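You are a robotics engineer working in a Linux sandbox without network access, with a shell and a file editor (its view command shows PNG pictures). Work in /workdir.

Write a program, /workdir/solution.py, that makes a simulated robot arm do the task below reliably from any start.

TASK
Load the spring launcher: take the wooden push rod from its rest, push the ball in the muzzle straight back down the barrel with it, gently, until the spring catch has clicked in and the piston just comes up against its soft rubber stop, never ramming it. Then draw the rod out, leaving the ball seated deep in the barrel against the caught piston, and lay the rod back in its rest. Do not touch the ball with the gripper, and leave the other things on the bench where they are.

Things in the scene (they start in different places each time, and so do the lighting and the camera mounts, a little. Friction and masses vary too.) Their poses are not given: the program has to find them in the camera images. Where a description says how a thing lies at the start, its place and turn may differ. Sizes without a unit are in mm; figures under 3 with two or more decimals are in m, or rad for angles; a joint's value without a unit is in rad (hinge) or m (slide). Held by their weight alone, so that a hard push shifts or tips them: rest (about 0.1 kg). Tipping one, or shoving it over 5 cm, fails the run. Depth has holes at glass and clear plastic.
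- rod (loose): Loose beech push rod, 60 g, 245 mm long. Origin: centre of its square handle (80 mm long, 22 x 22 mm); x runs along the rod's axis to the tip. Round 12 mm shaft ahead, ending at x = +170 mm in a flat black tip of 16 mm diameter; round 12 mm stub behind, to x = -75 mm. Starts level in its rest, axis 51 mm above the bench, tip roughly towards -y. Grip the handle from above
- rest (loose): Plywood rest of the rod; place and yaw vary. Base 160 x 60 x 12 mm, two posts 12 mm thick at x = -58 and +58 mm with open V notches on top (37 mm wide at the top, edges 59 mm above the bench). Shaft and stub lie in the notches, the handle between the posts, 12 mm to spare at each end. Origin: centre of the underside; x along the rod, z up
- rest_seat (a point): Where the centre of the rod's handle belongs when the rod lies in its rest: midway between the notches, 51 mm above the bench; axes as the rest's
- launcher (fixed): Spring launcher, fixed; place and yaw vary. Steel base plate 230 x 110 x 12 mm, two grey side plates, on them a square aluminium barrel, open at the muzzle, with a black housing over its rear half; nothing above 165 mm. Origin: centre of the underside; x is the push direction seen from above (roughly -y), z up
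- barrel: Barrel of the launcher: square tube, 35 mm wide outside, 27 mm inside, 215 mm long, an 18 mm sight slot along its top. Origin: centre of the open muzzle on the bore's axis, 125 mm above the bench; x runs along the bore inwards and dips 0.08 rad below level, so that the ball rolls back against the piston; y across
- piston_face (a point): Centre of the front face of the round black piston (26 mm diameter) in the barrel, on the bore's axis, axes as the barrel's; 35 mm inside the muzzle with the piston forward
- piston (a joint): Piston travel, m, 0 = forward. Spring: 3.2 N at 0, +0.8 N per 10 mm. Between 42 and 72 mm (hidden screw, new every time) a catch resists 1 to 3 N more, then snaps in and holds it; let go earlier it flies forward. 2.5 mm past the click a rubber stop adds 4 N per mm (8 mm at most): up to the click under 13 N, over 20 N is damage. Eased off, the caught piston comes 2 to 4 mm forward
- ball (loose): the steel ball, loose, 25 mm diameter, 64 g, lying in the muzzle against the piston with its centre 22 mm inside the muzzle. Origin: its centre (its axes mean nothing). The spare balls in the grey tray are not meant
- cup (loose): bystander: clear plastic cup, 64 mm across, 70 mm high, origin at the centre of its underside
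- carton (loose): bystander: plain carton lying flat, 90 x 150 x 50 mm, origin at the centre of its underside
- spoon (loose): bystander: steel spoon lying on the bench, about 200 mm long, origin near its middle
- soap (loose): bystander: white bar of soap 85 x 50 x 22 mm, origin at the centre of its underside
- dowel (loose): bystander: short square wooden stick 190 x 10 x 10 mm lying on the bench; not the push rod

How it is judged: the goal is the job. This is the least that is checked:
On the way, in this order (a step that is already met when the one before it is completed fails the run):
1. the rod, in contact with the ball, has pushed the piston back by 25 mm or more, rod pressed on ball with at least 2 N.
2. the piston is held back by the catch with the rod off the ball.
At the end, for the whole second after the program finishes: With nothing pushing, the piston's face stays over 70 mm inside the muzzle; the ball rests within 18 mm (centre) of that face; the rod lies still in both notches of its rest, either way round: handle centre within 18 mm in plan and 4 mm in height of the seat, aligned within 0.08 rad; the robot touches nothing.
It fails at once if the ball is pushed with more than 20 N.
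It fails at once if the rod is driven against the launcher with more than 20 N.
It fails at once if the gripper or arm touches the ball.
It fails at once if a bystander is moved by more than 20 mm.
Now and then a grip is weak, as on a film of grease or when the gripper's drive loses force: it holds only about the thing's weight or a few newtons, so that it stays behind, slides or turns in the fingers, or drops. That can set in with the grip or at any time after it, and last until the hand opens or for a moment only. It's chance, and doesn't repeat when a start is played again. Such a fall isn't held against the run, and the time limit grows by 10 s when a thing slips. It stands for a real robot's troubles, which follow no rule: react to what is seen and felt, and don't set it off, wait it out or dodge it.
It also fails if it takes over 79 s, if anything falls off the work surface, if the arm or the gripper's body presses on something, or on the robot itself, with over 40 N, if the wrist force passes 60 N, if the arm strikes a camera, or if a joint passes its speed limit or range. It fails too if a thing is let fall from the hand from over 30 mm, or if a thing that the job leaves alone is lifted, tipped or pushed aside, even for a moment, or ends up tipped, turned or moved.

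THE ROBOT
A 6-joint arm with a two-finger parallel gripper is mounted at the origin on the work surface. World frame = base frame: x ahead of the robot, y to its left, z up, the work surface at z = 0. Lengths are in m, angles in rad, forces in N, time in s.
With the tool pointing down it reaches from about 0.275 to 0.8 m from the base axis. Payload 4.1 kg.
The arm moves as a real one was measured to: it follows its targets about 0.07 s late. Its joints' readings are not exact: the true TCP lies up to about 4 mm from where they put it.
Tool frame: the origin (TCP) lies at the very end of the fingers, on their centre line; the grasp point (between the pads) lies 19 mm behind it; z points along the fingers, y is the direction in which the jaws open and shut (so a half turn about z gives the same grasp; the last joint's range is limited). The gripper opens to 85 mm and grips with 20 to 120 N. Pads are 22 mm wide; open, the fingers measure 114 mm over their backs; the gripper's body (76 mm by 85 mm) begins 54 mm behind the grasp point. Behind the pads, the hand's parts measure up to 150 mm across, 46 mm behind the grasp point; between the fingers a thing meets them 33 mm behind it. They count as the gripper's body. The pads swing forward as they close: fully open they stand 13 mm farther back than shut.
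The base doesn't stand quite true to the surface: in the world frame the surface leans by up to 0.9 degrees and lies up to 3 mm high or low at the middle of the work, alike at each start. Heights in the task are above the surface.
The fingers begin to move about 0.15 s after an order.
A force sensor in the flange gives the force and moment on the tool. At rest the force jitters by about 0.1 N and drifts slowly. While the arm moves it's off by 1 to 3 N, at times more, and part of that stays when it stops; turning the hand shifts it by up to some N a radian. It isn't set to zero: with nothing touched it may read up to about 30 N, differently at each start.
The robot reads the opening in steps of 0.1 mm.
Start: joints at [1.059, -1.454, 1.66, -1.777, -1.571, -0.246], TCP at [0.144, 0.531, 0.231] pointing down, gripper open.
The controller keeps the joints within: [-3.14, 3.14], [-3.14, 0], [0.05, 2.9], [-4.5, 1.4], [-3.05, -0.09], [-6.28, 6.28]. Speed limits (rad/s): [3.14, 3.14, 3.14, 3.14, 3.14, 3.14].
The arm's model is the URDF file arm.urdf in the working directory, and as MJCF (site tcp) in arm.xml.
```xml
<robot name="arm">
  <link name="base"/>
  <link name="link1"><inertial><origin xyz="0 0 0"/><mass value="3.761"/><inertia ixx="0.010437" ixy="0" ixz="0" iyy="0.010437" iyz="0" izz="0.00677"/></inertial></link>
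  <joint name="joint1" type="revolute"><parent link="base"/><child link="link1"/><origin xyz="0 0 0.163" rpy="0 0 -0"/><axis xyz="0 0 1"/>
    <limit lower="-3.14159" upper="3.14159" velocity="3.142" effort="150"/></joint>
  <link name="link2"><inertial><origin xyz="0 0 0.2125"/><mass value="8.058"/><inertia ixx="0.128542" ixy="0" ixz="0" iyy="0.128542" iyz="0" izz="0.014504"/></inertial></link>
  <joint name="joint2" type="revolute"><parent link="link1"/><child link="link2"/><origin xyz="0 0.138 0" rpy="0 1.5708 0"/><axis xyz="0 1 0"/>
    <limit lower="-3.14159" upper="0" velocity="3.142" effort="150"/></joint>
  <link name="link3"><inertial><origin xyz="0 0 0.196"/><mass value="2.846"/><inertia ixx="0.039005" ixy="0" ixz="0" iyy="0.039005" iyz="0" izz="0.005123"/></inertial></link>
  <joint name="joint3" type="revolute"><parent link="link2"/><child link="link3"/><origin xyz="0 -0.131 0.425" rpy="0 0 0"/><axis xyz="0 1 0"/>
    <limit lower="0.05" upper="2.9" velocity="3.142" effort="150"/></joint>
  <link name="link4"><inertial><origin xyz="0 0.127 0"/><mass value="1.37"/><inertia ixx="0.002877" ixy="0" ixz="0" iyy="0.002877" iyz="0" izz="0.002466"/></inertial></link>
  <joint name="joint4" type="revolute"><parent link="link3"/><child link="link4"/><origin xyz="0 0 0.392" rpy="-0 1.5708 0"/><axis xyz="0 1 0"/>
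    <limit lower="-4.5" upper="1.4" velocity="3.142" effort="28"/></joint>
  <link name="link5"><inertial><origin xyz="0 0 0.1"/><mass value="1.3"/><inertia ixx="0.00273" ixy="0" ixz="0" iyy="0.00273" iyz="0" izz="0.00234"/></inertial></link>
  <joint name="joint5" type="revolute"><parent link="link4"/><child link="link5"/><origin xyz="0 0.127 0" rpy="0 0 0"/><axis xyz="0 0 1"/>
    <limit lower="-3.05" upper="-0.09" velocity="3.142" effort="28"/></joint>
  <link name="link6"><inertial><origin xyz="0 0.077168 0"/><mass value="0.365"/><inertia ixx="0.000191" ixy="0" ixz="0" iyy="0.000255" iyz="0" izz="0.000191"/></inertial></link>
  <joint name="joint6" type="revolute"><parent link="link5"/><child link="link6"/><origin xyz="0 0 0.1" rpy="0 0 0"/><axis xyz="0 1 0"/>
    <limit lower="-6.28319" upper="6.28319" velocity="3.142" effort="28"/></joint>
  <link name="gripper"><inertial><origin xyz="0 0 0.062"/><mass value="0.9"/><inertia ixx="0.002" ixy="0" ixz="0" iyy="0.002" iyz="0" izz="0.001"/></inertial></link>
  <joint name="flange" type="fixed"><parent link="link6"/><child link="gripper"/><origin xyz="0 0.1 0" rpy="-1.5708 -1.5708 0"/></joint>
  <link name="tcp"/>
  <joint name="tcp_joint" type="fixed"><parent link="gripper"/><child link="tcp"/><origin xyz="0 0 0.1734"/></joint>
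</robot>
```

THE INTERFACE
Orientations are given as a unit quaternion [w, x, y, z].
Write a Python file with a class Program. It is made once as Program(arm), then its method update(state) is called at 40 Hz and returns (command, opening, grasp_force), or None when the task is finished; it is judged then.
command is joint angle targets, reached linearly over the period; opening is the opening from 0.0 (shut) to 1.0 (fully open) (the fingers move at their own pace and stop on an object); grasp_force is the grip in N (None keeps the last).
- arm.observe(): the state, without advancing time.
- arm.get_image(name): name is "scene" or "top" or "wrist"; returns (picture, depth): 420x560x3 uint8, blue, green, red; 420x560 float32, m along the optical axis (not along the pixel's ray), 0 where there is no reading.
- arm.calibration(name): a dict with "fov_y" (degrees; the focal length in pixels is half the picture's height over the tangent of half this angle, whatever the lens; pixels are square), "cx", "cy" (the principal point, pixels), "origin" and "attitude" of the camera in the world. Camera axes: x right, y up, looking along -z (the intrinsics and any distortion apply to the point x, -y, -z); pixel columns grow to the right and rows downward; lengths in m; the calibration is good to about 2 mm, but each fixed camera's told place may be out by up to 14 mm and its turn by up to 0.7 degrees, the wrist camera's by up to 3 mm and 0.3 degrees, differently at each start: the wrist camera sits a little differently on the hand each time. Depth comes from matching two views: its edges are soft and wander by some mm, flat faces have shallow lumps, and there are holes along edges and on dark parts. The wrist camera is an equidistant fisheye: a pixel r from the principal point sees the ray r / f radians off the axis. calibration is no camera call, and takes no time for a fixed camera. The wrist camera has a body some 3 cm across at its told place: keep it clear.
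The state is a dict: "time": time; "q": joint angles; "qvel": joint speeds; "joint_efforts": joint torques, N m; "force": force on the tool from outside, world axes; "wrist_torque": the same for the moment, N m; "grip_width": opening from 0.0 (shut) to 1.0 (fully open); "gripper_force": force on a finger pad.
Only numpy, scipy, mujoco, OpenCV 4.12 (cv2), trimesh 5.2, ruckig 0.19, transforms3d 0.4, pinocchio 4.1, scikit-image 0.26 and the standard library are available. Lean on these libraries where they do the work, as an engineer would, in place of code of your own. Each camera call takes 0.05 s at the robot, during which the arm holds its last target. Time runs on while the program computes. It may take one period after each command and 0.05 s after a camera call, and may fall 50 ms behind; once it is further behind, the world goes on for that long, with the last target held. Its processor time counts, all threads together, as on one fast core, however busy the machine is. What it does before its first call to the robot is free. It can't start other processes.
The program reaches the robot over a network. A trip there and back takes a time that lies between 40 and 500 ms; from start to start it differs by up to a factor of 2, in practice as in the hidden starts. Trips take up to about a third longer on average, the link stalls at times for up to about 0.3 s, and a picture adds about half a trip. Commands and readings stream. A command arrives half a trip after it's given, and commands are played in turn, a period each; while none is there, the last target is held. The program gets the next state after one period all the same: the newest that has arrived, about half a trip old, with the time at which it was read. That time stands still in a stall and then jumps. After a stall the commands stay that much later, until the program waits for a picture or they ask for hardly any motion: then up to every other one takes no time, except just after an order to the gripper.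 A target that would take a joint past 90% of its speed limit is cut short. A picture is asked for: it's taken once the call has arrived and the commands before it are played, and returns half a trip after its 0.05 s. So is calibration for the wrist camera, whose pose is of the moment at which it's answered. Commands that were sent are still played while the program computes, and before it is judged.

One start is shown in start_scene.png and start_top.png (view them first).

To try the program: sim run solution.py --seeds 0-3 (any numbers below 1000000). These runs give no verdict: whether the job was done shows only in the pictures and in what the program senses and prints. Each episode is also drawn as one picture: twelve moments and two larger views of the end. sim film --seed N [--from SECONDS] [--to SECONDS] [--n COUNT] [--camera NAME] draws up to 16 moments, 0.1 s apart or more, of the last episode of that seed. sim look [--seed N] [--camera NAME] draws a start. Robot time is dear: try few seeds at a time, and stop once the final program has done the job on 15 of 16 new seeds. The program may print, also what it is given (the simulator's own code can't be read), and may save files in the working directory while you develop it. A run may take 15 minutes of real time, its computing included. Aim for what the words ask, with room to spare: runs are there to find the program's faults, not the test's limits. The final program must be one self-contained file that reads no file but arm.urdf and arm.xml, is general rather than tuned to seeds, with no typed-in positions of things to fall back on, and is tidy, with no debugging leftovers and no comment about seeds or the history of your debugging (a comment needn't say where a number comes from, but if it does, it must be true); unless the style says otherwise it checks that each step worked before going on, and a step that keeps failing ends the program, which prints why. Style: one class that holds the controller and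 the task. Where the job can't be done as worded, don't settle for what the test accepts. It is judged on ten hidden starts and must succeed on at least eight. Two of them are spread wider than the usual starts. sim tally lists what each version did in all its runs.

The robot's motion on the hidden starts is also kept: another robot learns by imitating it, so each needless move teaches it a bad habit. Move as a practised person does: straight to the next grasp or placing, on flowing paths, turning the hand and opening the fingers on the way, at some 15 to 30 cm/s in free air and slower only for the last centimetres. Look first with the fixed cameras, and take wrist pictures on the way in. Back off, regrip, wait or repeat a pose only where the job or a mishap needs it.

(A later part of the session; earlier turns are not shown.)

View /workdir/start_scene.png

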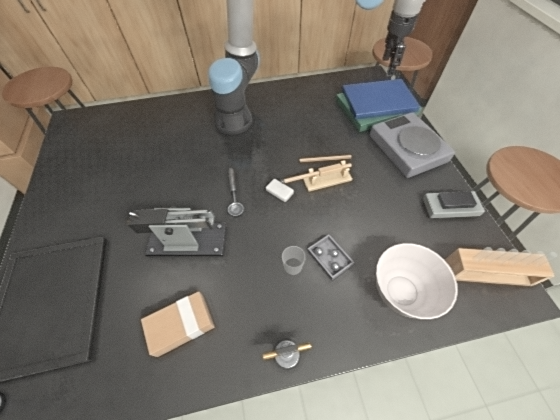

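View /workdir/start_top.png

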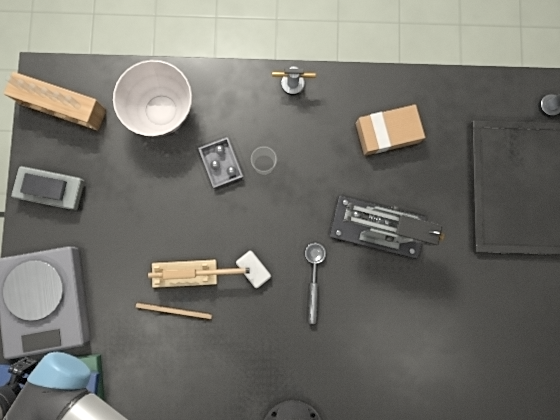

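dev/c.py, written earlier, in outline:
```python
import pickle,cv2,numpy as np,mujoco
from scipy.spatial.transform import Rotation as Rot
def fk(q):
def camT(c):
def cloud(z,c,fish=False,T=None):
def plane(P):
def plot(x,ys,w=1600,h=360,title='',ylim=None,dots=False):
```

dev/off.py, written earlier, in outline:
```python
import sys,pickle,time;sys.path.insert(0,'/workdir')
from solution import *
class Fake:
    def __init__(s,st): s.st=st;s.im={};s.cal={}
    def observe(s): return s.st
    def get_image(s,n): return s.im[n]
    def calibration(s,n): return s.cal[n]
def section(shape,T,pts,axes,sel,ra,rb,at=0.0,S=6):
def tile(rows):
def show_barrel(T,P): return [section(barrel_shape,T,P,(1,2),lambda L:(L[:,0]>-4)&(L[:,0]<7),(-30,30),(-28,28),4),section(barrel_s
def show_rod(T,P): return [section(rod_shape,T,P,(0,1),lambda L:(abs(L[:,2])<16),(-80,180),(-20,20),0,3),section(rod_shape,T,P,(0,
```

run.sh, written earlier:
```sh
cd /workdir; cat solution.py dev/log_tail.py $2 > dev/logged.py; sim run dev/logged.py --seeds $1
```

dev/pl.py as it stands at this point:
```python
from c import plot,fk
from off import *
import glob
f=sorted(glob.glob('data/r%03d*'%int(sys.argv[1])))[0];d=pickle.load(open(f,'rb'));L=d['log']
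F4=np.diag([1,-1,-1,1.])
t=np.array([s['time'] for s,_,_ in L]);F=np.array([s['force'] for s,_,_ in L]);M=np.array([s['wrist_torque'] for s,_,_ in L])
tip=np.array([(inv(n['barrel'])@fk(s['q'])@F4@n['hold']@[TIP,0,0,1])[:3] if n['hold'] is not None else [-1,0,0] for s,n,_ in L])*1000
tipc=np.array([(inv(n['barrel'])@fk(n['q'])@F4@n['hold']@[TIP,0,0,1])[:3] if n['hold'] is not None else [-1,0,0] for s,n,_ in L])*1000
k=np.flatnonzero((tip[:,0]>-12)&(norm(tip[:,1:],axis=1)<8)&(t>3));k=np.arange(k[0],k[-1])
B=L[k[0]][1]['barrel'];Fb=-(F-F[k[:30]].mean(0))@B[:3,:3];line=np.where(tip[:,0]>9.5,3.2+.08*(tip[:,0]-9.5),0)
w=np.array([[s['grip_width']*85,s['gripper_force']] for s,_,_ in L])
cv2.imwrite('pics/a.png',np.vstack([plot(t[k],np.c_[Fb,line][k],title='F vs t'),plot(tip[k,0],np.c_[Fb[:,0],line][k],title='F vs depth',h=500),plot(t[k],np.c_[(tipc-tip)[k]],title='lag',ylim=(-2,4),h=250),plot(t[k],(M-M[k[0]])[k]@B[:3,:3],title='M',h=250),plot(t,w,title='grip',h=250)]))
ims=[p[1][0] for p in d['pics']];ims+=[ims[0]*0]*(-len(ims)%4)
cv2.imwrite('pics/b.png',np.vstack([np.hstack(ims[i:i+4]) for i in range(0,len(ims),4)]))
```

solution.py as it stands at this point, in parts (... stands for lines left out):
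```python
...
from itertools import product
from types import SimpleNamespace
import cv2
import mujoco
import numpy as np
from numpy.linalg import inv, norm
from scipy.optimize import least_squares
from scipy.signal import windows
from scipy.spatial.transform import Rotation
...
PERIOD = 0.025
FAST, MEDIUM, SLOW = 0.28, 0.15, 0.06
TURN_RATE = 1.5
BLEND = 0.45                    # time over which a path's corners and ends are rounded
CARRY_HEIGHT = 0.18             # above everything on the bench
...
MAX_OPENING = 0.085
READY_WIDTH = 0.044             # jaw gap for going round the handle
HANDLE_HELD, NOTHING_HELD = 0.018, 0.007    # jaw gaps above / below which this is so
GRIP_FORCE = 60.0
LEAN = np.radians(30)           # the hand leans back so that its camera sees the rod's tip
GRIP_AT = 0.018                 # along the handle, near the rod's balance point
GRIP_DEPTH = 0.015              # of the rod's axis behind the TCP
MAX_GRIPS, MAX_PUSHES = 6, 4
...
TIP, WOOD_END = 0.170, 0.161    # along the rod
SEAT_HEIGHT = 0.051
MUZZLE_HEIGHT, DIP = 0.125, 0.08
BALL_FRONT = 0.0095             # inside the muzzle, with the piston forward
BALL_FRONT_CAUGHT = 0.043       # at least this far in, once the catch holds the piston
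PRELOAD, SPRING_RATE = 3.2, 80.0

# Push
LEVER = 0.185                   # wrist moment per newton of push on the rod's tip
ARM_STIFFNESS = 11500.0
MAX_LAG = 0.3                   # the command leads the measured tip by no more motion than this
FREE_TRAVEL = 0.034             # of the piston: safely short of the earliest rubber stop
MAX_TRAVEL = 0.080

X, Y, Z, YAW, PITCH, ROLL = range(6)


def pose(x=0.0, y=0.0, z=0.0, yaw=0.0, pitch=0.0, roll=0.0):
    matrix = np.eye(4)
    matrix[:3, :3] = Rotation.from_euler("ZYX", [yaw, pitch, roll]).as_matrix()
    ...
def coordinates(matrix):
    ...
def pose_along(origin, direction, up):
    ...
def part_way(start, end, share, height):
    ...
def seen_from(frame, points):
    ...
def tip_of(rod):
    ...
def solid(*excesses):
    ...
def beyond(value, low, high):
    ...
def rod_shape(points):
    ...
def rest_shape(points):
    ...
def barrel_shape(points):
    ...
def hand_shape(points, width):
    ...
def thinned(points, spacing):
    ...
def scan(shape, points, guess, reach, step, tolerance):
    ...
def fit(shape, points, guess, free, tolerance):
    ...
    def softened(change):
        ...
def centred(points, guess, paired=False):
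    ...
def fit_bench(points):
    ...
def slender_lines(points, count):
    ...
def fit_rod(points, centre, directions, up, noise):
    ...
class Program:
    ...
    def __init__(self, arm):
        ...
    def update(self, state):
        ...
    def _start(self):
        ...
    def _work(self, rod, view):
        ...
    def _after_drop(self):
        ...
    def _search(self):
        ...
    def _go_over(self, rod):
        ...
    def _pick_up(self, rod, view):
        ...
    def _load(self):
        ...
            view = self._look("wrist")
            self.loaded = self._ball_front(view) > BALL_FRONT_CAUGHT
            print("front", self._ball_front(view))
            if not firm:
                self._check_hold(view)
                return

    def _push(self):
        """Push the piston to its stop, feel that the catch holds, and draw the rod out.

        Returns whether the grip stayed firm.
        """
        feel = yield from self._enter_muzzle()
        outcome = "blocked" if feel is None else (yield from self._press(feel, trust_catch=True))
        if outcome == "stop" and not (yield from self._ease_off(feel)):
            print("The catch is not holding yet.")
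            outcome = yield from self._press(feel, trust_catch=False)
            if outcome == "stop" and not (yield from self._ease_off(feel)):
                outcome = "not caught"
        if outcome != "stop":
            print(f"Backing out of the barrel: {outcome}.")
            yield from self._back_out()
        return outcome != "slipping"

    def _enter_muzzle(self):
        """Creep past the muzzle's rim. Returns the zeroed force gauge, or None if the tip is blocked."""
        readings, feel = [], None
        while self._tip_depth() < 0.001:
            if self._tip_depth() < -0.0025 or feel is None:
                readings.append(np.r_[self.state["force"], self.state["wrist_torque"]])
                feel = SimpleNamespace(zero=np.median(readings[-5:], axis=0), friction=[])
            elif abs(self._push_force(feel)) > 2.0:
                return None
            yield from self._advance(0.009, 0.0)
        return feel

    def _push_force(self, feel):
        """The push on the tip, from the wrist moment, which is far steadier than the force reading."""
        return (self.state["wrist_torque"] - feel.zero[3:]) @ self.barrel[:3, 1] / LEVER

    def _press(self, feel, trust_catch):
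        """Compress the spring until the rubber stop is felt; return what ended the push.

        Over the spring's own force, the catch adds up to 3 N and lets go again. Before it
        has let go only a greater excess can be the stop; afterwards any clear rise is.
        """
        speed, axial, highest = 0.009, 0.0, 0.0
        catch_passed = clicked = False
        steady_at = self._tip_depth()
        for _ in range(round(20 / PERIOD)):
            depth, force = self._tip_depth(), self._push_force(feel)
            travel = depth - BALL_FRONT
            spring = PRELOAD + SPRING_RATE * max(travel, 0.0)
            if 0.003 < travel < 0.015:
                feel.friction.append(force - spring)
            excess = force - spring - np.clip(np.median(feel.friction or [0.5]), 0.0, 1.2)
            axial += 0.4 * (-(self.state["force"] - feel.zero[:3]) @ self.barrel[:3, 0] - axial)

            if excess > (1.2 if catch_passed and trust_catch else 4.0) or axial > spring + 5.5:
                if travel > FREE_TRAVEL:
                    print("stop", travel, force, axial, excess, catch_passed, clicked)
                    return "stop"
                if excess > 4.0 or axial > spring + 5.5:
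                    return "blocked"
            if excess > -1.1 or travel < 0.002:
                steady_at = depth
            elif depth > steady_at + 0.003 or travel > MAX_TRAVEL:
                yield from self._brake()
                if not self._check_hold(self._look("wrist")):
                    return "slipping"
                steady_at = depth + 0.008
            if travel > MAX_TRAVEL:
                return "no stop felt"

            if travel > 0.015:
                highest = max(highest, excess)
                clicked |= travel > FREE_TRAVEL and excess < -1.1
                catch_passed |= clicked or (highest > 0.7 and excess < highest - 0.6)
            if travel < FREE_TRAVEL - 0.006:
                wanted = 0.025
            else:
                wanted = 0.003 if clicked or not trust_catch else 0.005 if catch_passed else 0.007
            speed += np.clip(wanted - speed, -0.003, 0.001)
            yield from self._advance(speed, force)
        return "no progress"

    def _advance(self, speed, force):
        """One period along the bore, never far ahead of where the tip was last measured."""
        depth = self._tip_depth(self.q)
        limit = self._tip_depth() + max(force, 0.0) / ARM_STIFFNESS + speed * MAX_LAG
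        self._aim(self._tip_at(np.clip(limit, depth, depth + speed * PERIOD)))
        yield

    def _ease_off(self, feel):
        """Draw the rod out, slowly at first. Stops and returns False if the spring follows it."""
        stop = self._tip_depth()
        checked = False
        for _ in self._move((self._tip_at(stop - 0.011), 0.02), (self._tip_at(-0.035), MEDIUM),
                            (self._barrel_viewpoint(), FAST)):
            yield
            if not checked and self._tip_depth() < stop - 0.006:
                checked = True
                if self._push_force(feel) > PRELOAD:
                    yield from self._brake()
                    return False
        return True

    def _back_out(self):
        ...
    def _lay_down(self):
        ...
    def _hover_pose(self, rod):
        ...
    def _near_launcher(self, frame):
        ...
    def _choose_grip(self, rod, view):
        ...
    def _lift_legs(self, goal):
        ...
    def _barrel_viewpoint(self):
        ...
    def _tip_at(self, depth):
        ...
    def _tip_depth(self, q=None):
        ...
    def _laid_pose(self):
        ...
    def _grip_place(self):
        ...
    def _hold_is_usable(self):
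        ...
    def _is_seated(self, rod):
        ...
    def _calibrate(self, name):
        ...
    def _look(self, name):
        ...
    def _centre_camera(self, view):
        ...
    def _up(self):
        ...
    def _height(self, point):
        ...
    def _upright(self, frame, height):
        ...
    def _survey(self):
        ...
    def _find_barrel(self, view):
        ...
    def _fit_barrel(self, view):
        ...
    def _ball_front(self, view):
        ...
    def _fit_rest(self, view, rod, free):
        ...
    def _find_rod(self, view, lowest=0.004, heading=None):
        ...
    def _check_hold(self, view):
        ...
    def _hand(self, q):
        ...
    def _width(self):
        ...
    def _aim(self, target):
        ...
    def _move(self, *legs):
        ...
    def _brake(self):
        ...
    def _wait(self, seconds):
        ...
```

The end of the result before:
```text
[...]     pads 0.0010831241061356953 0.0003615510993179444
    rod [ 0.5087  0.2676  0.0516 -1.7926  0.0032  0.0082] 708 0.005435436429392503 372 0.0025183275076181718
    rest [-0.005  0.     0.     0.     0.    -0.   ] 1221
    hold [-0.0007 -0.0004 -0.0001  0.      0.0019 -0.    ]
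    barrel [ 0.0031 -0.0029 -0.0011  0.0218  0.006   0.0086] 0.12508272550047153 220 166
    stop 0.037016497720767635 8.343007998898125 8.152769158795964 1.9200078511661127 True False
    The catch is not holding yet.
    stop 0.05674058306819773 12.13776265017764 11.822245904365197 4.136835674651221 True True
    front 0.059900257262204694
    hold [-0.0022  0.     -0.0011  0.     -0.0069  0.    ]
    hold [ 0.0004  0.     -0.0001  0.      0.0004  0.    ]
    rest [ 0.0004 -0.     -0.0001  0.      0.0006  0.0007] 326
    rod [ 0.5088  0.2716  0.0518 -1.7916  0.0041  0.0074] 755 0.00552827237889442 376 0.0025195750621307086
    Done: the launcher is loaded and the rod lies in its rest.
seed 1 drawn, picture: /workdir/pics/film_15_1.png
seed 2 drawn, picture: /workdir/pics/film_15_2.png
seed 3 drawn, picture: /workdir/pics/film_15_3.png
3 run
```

```bash
cd /workdir; cat > dev/curves.py <<'E'
from c import plot,fk
from off import *
import glob
F4=np.diag([1,-1,-1,1.]);ims=[]
fs=[f for a in sys.argv[1:] for f in sorted(glob.glob('data/r%s*'%a))]
for f in fs:
    L=pickle.load(open(f,'rb'))['log'];L=[l for l in L if l[1].get('hold') is not None]
    t=np.array([s['time'] for s,_,_ in L]);F=np.array([s['force'] for s,_,_ in L]);M=np.array([s['wrist_torque'] for s,_,_ in L])
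    tip=np.array([(inv(n['barrel'])@fk(s['q'])@F4@n['hold']@[TIP,0,0,1])[:3] for s,n,_ in L])*1000
    k=np.flatnonzero((tip[:,0]>-5)&(norm(tip[:,1:],axis=1)<8))
    if not len(k): continue
    B=L[k[0]][1]['barrel'];Fb=-(F-F[k[:12]].mean(0))@B[:3,:3];Mb=(M-M[k[:12]].mean(0))@B[:3,1]/.185;line=np.where(tip[:,0]>9.5,3.2+.08*(tip[:,0]-9.5),0)
    ims.append(plot(tip[k,0]-9.5,np.c_[Mb-line,0*line,Fb[:,0]-line,Fb[:,2]][k][:,:3],title=f,ylim=(-4,6),w=950,h=330))
ims+=[ims[0]*0]*(len(ims)%2)
cv2.imwrite('pics/a.png',np.vstack([np.hstack(ims[i:i+2]) for i in range(0,len(ims),2)]))
E
python3 dev/curves.py 011 012
```

View /workdir/pics/a.png

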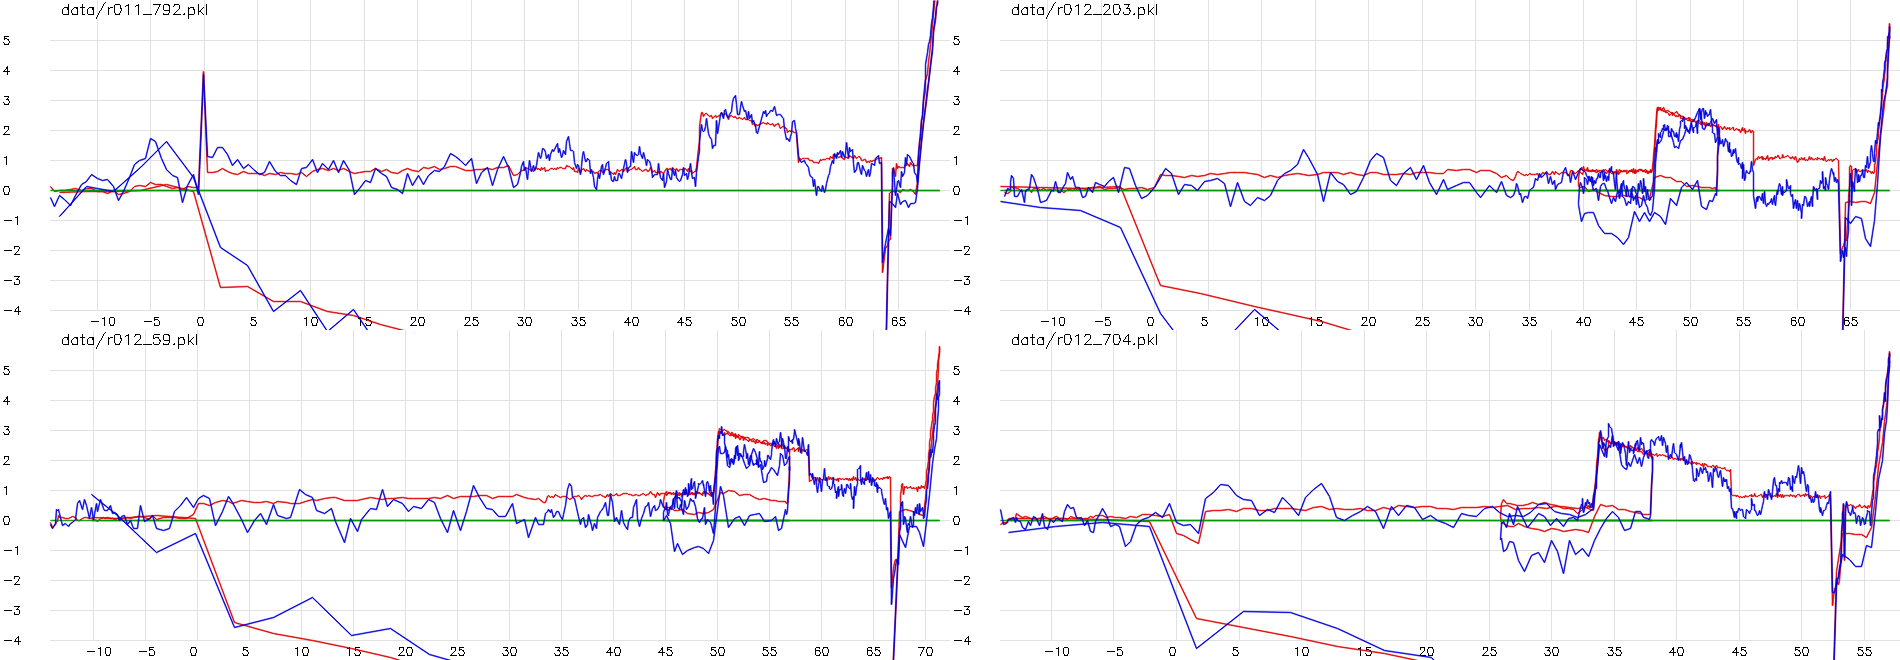

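```bash
cd /workdir; python3 - <<'E'
s=open('solution.py').read()
def rep(a,b):
    global s
    assert s.count(a)==1,a
    s=s.replace(a,b)
def between(a,b,new):
    global s
    i=s.index(a);j=s.index(b,i);s=s[:i]+new+s[j:]
between("    def _push(self):","    def _advance(",'''    def _push(self):
        """Push the piston to its stop, feel that the catch holds, and draw the rod out.

        Returns whether the grip stayed firm.
        """
        gauge = yield from self._enter_muzzle()
        outcome = "the tip is blocked"
        for _ in range(0 if gauge is None else 3):
            outcome = yield from self._press(gauge)
            if outcome != AT_STOP:
                break
            if (yield from self._ease_off(gauge)):
                return True
            outcome = "the catch does not hold"
            print("The catch is not holding yet.")
        print(f"Backing out of the barrel: {outcome}.")
        yield from self._back_out()
        return outcome != SLIPPING

    def _enter_muzzle(self):
        """Creep past the muzzle's rim. Returns the zeroed force gauge, or None if the tip is blocked."""
        readings, gauge = [], None
        while self._tip_depth() < 0.001:
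            if self._tip_depth() < -0.0025 or gauge is None:
                readings.append(np.r_[self.state["force"], self.state["wrist_torque"]])
                gauge = SimpleNamespace(zero=np.median(readings[-5:], axis=0), friction=0.4)
            elif abs(self._push_force(gauge)) > 2.0:
                return None
            yield from self._advance(0.009, 0.0)
        return gauge

    def _push_force(self, gauge):
        """The push on the tip, from the wrist moment, which is far steadier than the force reading."""
        return (self.state["wrist_torque"] - gauge.zero[3:]) @ self.barrel[:3, 1] / LEVER

    def _press(self, gauge):
        """Compress the spring until the rubber stop is felt; return what ended the push.

        On top of the spring's force, the catch adds a step of up to 3 N for about 9 mm. The
        click is a short dip some 17 mm after that step, and the stop rises 3 mm later. A force
        that falls short of the spring's means that the rod is sliding in the fingers.
        """
        speed, axial = 0.005, 0.0
        catch_at, clicked = np.inf, False
        on_spring_at = self._tip_depth() - BALL_FRONT
        trace = []
        for _ in range(round(20 / PERIOD)):
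            travel, force = self._tip_depth() - BALL_FRONT, self._push_force(gauge)
            axial += 0.4 * ((gauge.zero[:3] - self.state["force"]) @ self.barrel[:3, 0] - axial)
            spring = PRELOAD + SPRING_RATE * max(travel, 0.0)
            trace = [(at, extra) for at, extra in trace if at > travel - 0.005] + [(travel, force - spring)]
            level = np.median([extra for _, extra in trace])
            if 0.007 < travel < 0.015:
                gauge.friction = np.clip(level, min(gauge.friction, 0.3), 1.2)
            excess, rise = force - spring - gauge.friction, force - spring - level

            stop_is_due = clicked or travel > catch_at + 0.012
            if excess > 4.0 or axial > spring + 5.5 or (stop_is_due and rise > 1.0 and excess > 0.5):
                print("stop", np.array([travel, force, axial, excess, rise, catch_at, gauge.friction]), clicked)
                return AT_STOP if travel > FREE_TRAVEL else "the tip is blocked"
            if travel > 0.015 and rise > 0.7 and excess > 0.7:
                catch_at = min(catch_at, travel)
            clicked |= travel > FREE_TRAVEL and rise < -1.8

            if excess > -0.6 or travel < 0.002:
                on_spring_at = travel
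            if travel > on_spring_at + 0.0025 or travel > MAX_TRAVEL:
                yield from self._brake()
                if not self._check_hold(self._look("wrist")):
                    return SLIPPING
                if self._tip_depth() - BALL_FRONT > MAX_TRAVEL:
                    return "no stop is felt"
                yield from self._move((self._tip_at(self._tip_depth(self.q)), SLOW))
                gauge.friction = max(force - spring, -1.0)
                speed, on_spring_at, trace = 0.0, travel + 0.005, []

            if stop_is_due:
                wanted = 0.003 if clicked else 0.005
            else:
                wanted = 0.025 if travel < FREE_TRAVEL - 0.006 else 0.010
            speed += np.clip(wanted - speed, -0.003, 0.001)
            yield from self._advance(speed, force)
        return "the push makes no progress"

''')
s=s.replace("_ease_off(self, feel)","_ease_off(self, gauge)").replace("_push_force(feel)","_push_force(gauge)")
rep("MAX_TRAVEL = 0.080\n",'MAX_TRAVEL = 0.082\nAT_STOP, SLIPPING = "the piston is at its stop", "the rod is slipping in the fingers"\n')
open('solution.py','w').write(s)
E
sh dev/run.sh 4-9 | grep -v '^    r[oe]\|pads'
```

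```text
seed 4: ran (20.66 s, 0.31 s of it while the program computed)
  peaks (forces smoothed over 0.04 s; joint_speed as a share of its limit): {'wrist_N': 9.38, 'joint_speed': 0.45}
  printed:
    /workdir/data/r015_1784.pkl
    hold [-0.0008 -0.0003 -0.0006  0.     -0.0005  0.    ]
    barrel [0.0177 0.0101 0.0004 0.0497 0.0075 0.0052] 0.12483495415570026 138 153
    stop [0.0496 9.0703 8.455  1.3815 1.0518 0.027  0.5242] True
    front 0.05649875968332148
    hold [ 0.0006  0.0001 -0.      0.     -0.0016  0.    ]
    hold [-0.0004 -0.0001 -0.0001  0.     -0.0001  0.    ]
    Done: the launcher is loaded and the rod lies in its rest.
seed 5: ran (21.09 s, 0.21 s of it while the program computed)
  peaks (forces smoothed over 0.04 s; joint_speed as a share of its limit): {'wrist_N': 8.93, 'joint_speed': 0.46}
  printed:
    /workdir/data/r015_312.pkl
    hold [-0.0011 -0.0006 -0.0006 -0.     -0.0013  0.    ]
    barrel [-0.0094 -0.0028  0.0017  0.0174  0.0055  0.008 ] 0.12493739689778431 279 259
    stop [0.0479 8.7466 7.0733 1.1112 1.065  0.0247 0.6067] True
    front 0.0550872282784086
    hold [ 0.0017 -0.0002  0.0002  0.      0.0017  0.    ]
    hold [-0.0025  0.0002  0.      0.     -0.0003  0.    ]
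    Done: the launcher is loaded and the rod lies in its rest.
seed 6: ran (19.41 s, 0.3 s of it while the program computed)
  peaks (forces smoothed over 0.04 s; joint_speed as a share of its limit): {'wrist_N': 9.87, 'joint_speed': 0.36}
  printed:
    /workdir/data/r015_742.pkl
    hold [-0.0012 -0.0001 -0.0007 -0.     -0.003  -0.    ]
    barrel [ 0.0056 -0.0027 -0.0008  0.0236  0.0054  0.007 ] 0.12458731311645146 202 171
    stop [0.0555 9.5579 7.8299 1.282  1.1313 0.0335 0.6333] True
    front 0.06178391159148533
    hold [ 0.0003  0.0002  0.      0.     -0.0007  0.    ]
    hold [-0.     -0.      0.0001  0.      0.0005  0.    ]
    Done: the launcher is loaded and the rod lies in its rest.
seed 7: ran (21.97 s, 0.36 s of it while the program computed)
  peaks (forces smoothed over 0.04 s; joint_speed as a share of its limit): {'wrist_N': 11.37, 'joint_speed': 0.4}
  printed:
    /workdir/data/r015_417.pkl
    hold [-0.0004 -0.0005 -0.0004  0.     -0.0024 -0.    ]
    barrel [-0.0002 -0.0028 -0.0008  0.0121  0.0084  0.0039] 0.12500486428315863 195 198
    stop [ 0.0713 10.6553  8.5446  1.2113  1.1666  0.051   0.5404] True
    front 0.07687430869240508
    hold [-0.0005  0.0001  0.      0.      0.0006  0.    ]
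    hold [-0.     -0.0003 -0.      0.      0.0002  0.    ]
    Done: the launcher is loaded and the rod lies in its rest.
seed 8: ran (21.96 s, 0.25 s of it while the program computed)
  peaks (forces smoothed over 0.04 s; joint_speed as a share of its limit): {'wrist_N': 10.69, 'joint_speed': 0.4}
  printed:
    /workdir/data/r019_43.pkl
    hold [-0.0018 -0.0006 -0.0008 -0.     -0.0021  0.    ]
    barrel [-0.0094 -0.0039  0.0009  0.0061  0.0067  0.0056] 0.12458233225449303 295 268
    stop [ 0.0673 10.8277  9.1943  1.7152  1.2779  0.0465  0.5272] True
    front 0.07264929456311718
    hold [-0.0009  0.      0.0001  0.      0.0004  0.    ]
    hold [ 0.0009  0.0001  0.      0.     -0.0006  0.    ]
    Done: the launcher is loaded and the rod lies in its rest.
seed 9: ran (7.73 s, 0.17 s of it while the program computed)
  peaks (forces smoothed over 0.04 s; joint_speed as a share of its limit): {'wrist_N': 2.44, 'joint_speed': 0.44}
  printed:
    /workdir/data/r019_759.pkl
    hold [ 0.0008  0.0005 -0.0006  0.     -0.0024 -0.    ]
    Giving up: the barrel cannot be made out well enough to enter it.
seed 4 drawn, picture: /workdir/pics/film_21_4.png
seed 5 drawn, picture: /workdir/pics/film_21_5.png
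seed 6 drawn, picture: /workdir/pics/film_21_6.png
seed 7 drawn, picture: /workdir/pics/film_21_7.png
seed 8 drawn, picture: /workdir/pics/film_21_8.png
seed 9 drawn, picture: /workdir/pics/film_21_9.png
6 run
```

```bash
cd /workdir; python3 dev/curves.py 015 019; cat >> dev/off.py <<'E'
import glob
def replay(f):
    d=pickle.load(open(f,'rb'));a=Fake(d['log'][0][0]);a.cal={n:c for n,(c,_) in d['cal'].items()};a.st=d['cal']['wrist'][1];p=Program(a)
    def view(i):
        n,im,st,sn=d['pics'][i];a.im[n]=im;a.st=st
        for k,v in sn.items(): setattr(p,k,v.copy() if isinstance(v,np.ndarray) else v)
        return p._look(n)
    import io,contextlib
    i=[x[0] for x in d['pics']].index('wrist')
    with contextlib.redirect_stdout(io.StringIO()): p._centre_camera(view(i))
    return d,p,view
E
cat > dev/t2.py <<'E'
from off import *
ims=[];rows=[]
for f in sorted(glob.glob('data/r01[59]*')):
    d,p,view=replay(f);ims.append(d['pics'][2][1][0][:260,130:430]);v=view(2)
    try: b=p._fit_barrel(v)
    except RuntimeError as e: print(e);b=p.barrel
    rows.append([ims[-1]]+show_barrel(b,v.points))
cv2.imwrite('pics/b.png',tile(rows))
E
python3 dev/t2.py
```

View /workdir/pics/a.png

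View /workdir/pics/b.png

```text
barrel [0.0177 0.0101 0.0004 0.0496 0.0075 0.0052] 0.12483276908505096 137 153
barrel [-0.0094 -0.0033  0.0017  0.0313  0.0053  0.008 ] 0.12493320577760791 279 245
barrel [-0.0002 -0.0029 -0.0008  0.0124  0.0084  0.0038] 0.12500533977252604 195 197
barrel [ 0.0056 -0.0027 -0.0008  0.0234  0.0054  0.007 ] 0.12459333368660026 203 172
barrel [-0.0094 -0.0039  0.0009  0.0063  0.0067  0.0056] 0.12458322443820519 294 270
the barrel cannot be made out well enough to enter it
```

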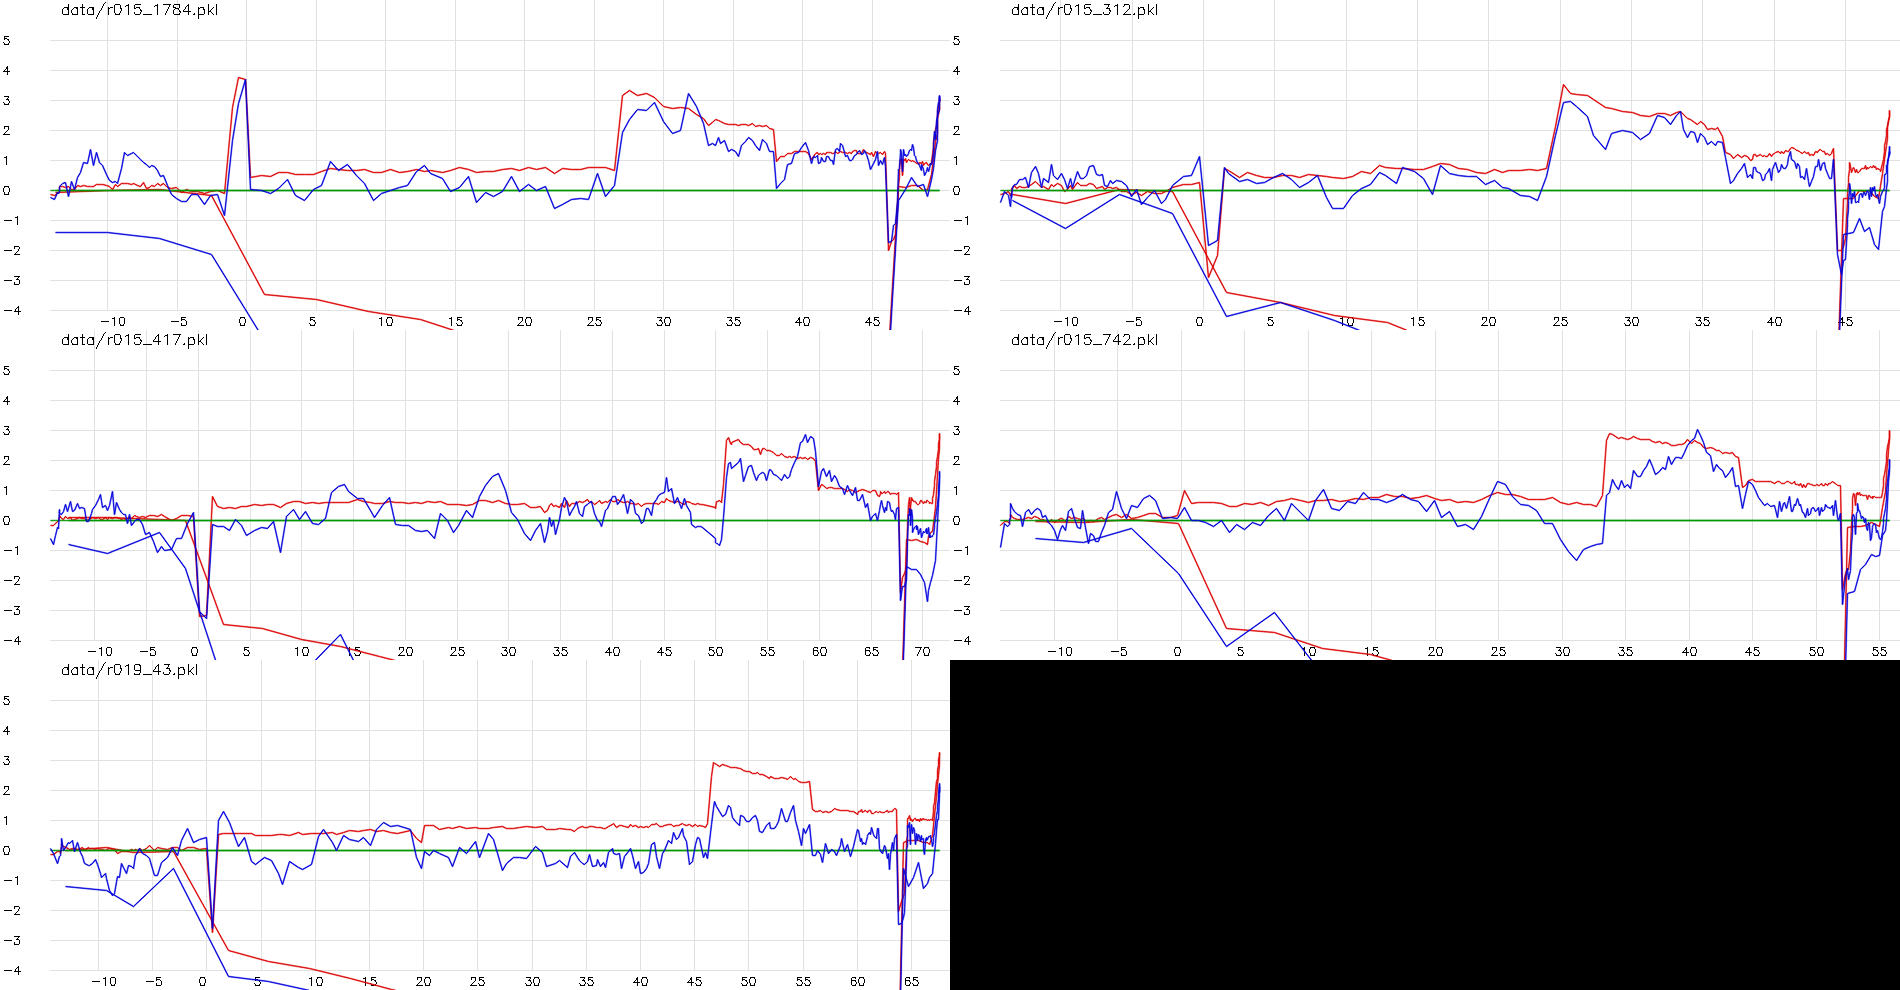

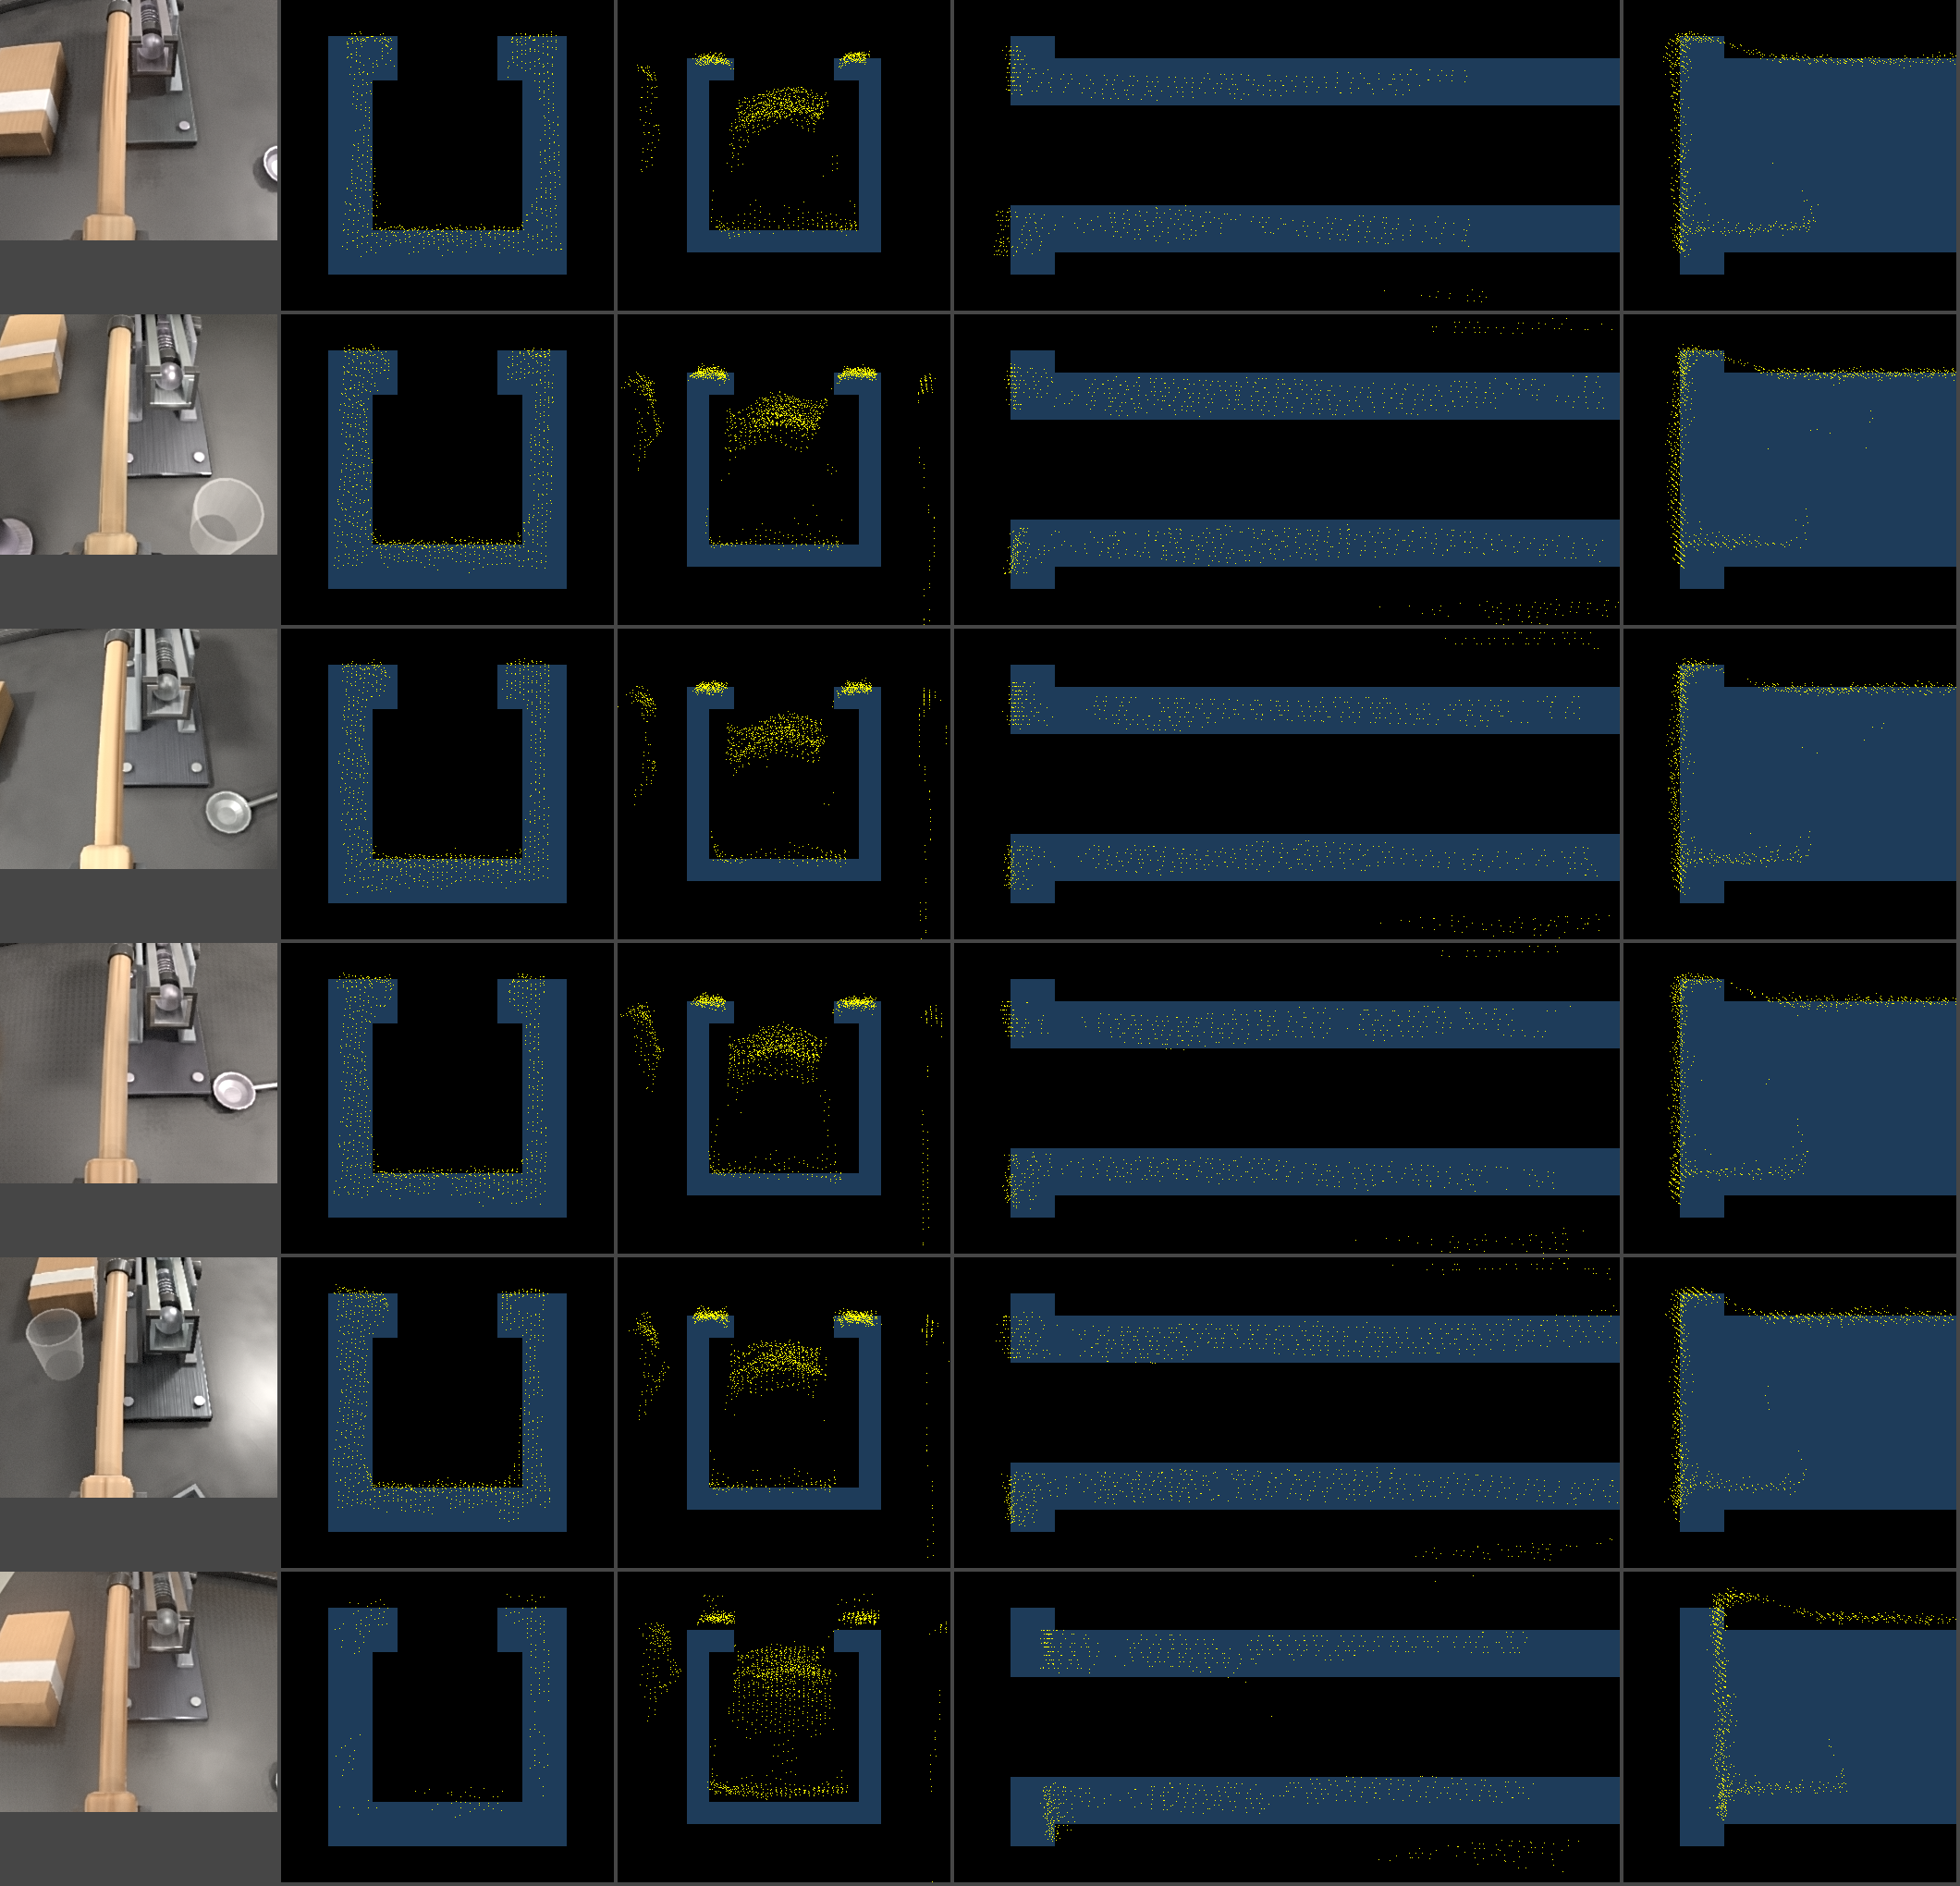

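```bash
cd /workdir; cat > dev/t3.py <<'E'
from off import *
for f in sorted(glob.glob('data/r*')):
    d,p,view=replay(f)
    for i in (1,2):
        v=view(i);im,z=d['pics'][i][1];b,g,r=im[z>0].astype(float).T;ch=(r-b)/(r+g+b+30);P=v.unfiltered;h=P[:,2]-P[:,:2]@p.bench[:2]-p.bench[2]
        pc=lambda m:np.percentile(ch[m],[5,50,95]) if m.sum() else None
        if i==2:
            L=seen_from(v.hand@p.hold,P);B=seen_from(p.barrel,P)
            print('   held',pc((abs(L[:,0]-.02)<.018)&(abs(L[:,1])<.008)&(L[:,2]>.008)&(L[:,2]<.014)),'barrel',pc((abs(B[:,0]-.05)<.04)&(abs(B[:,1])<.022)&(abs(B[:,2]-.0175)<.004)),'bench',pc(abs(h)<.003))
        else: print(f,'handle',pc((abs(h-.062)<.002)&(r>100)&(abs(seen_from(v.hand,P)[:,1])<.03)),'bench',pc(abs(h)<.003))
E
python3 dev/t3.py
```

```text
Traceback (most recent call last):
  File "/workdir/dev/t3.py", line 3, in <module>
    d,p,view=replay(f)
             ~~~~~~^^^
  File "/workdir/dev/off.py", line 23, in replay
    d=pickle.load(open(f,'rb'));a=Fake(d['log'][0][0]);a.cal={n:c for n,(c,_) in d['cal'].items()};a.st=d['cal']['wrist'][1];p=Program(a)
                                                                                                                               ~~~~~~~^^^
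  File "/workdir/solution.py", line 239, in __init__
    self.cameras = {name: self._calibrate(name) for name in ("top", "scene", "wrist")}
                          ~~~~~~~~~~~~~~~^^^^^^
  File "/workdir/solution.py", line 603, in _calibrate
    told = self.arm.calibration(name)
  File "/workdir/dev/off.py", line 8, in calibration
    def calibration(s,n): return s.cal[n]
                                 ~~~~~^^^
KeyError: 'scene'
```

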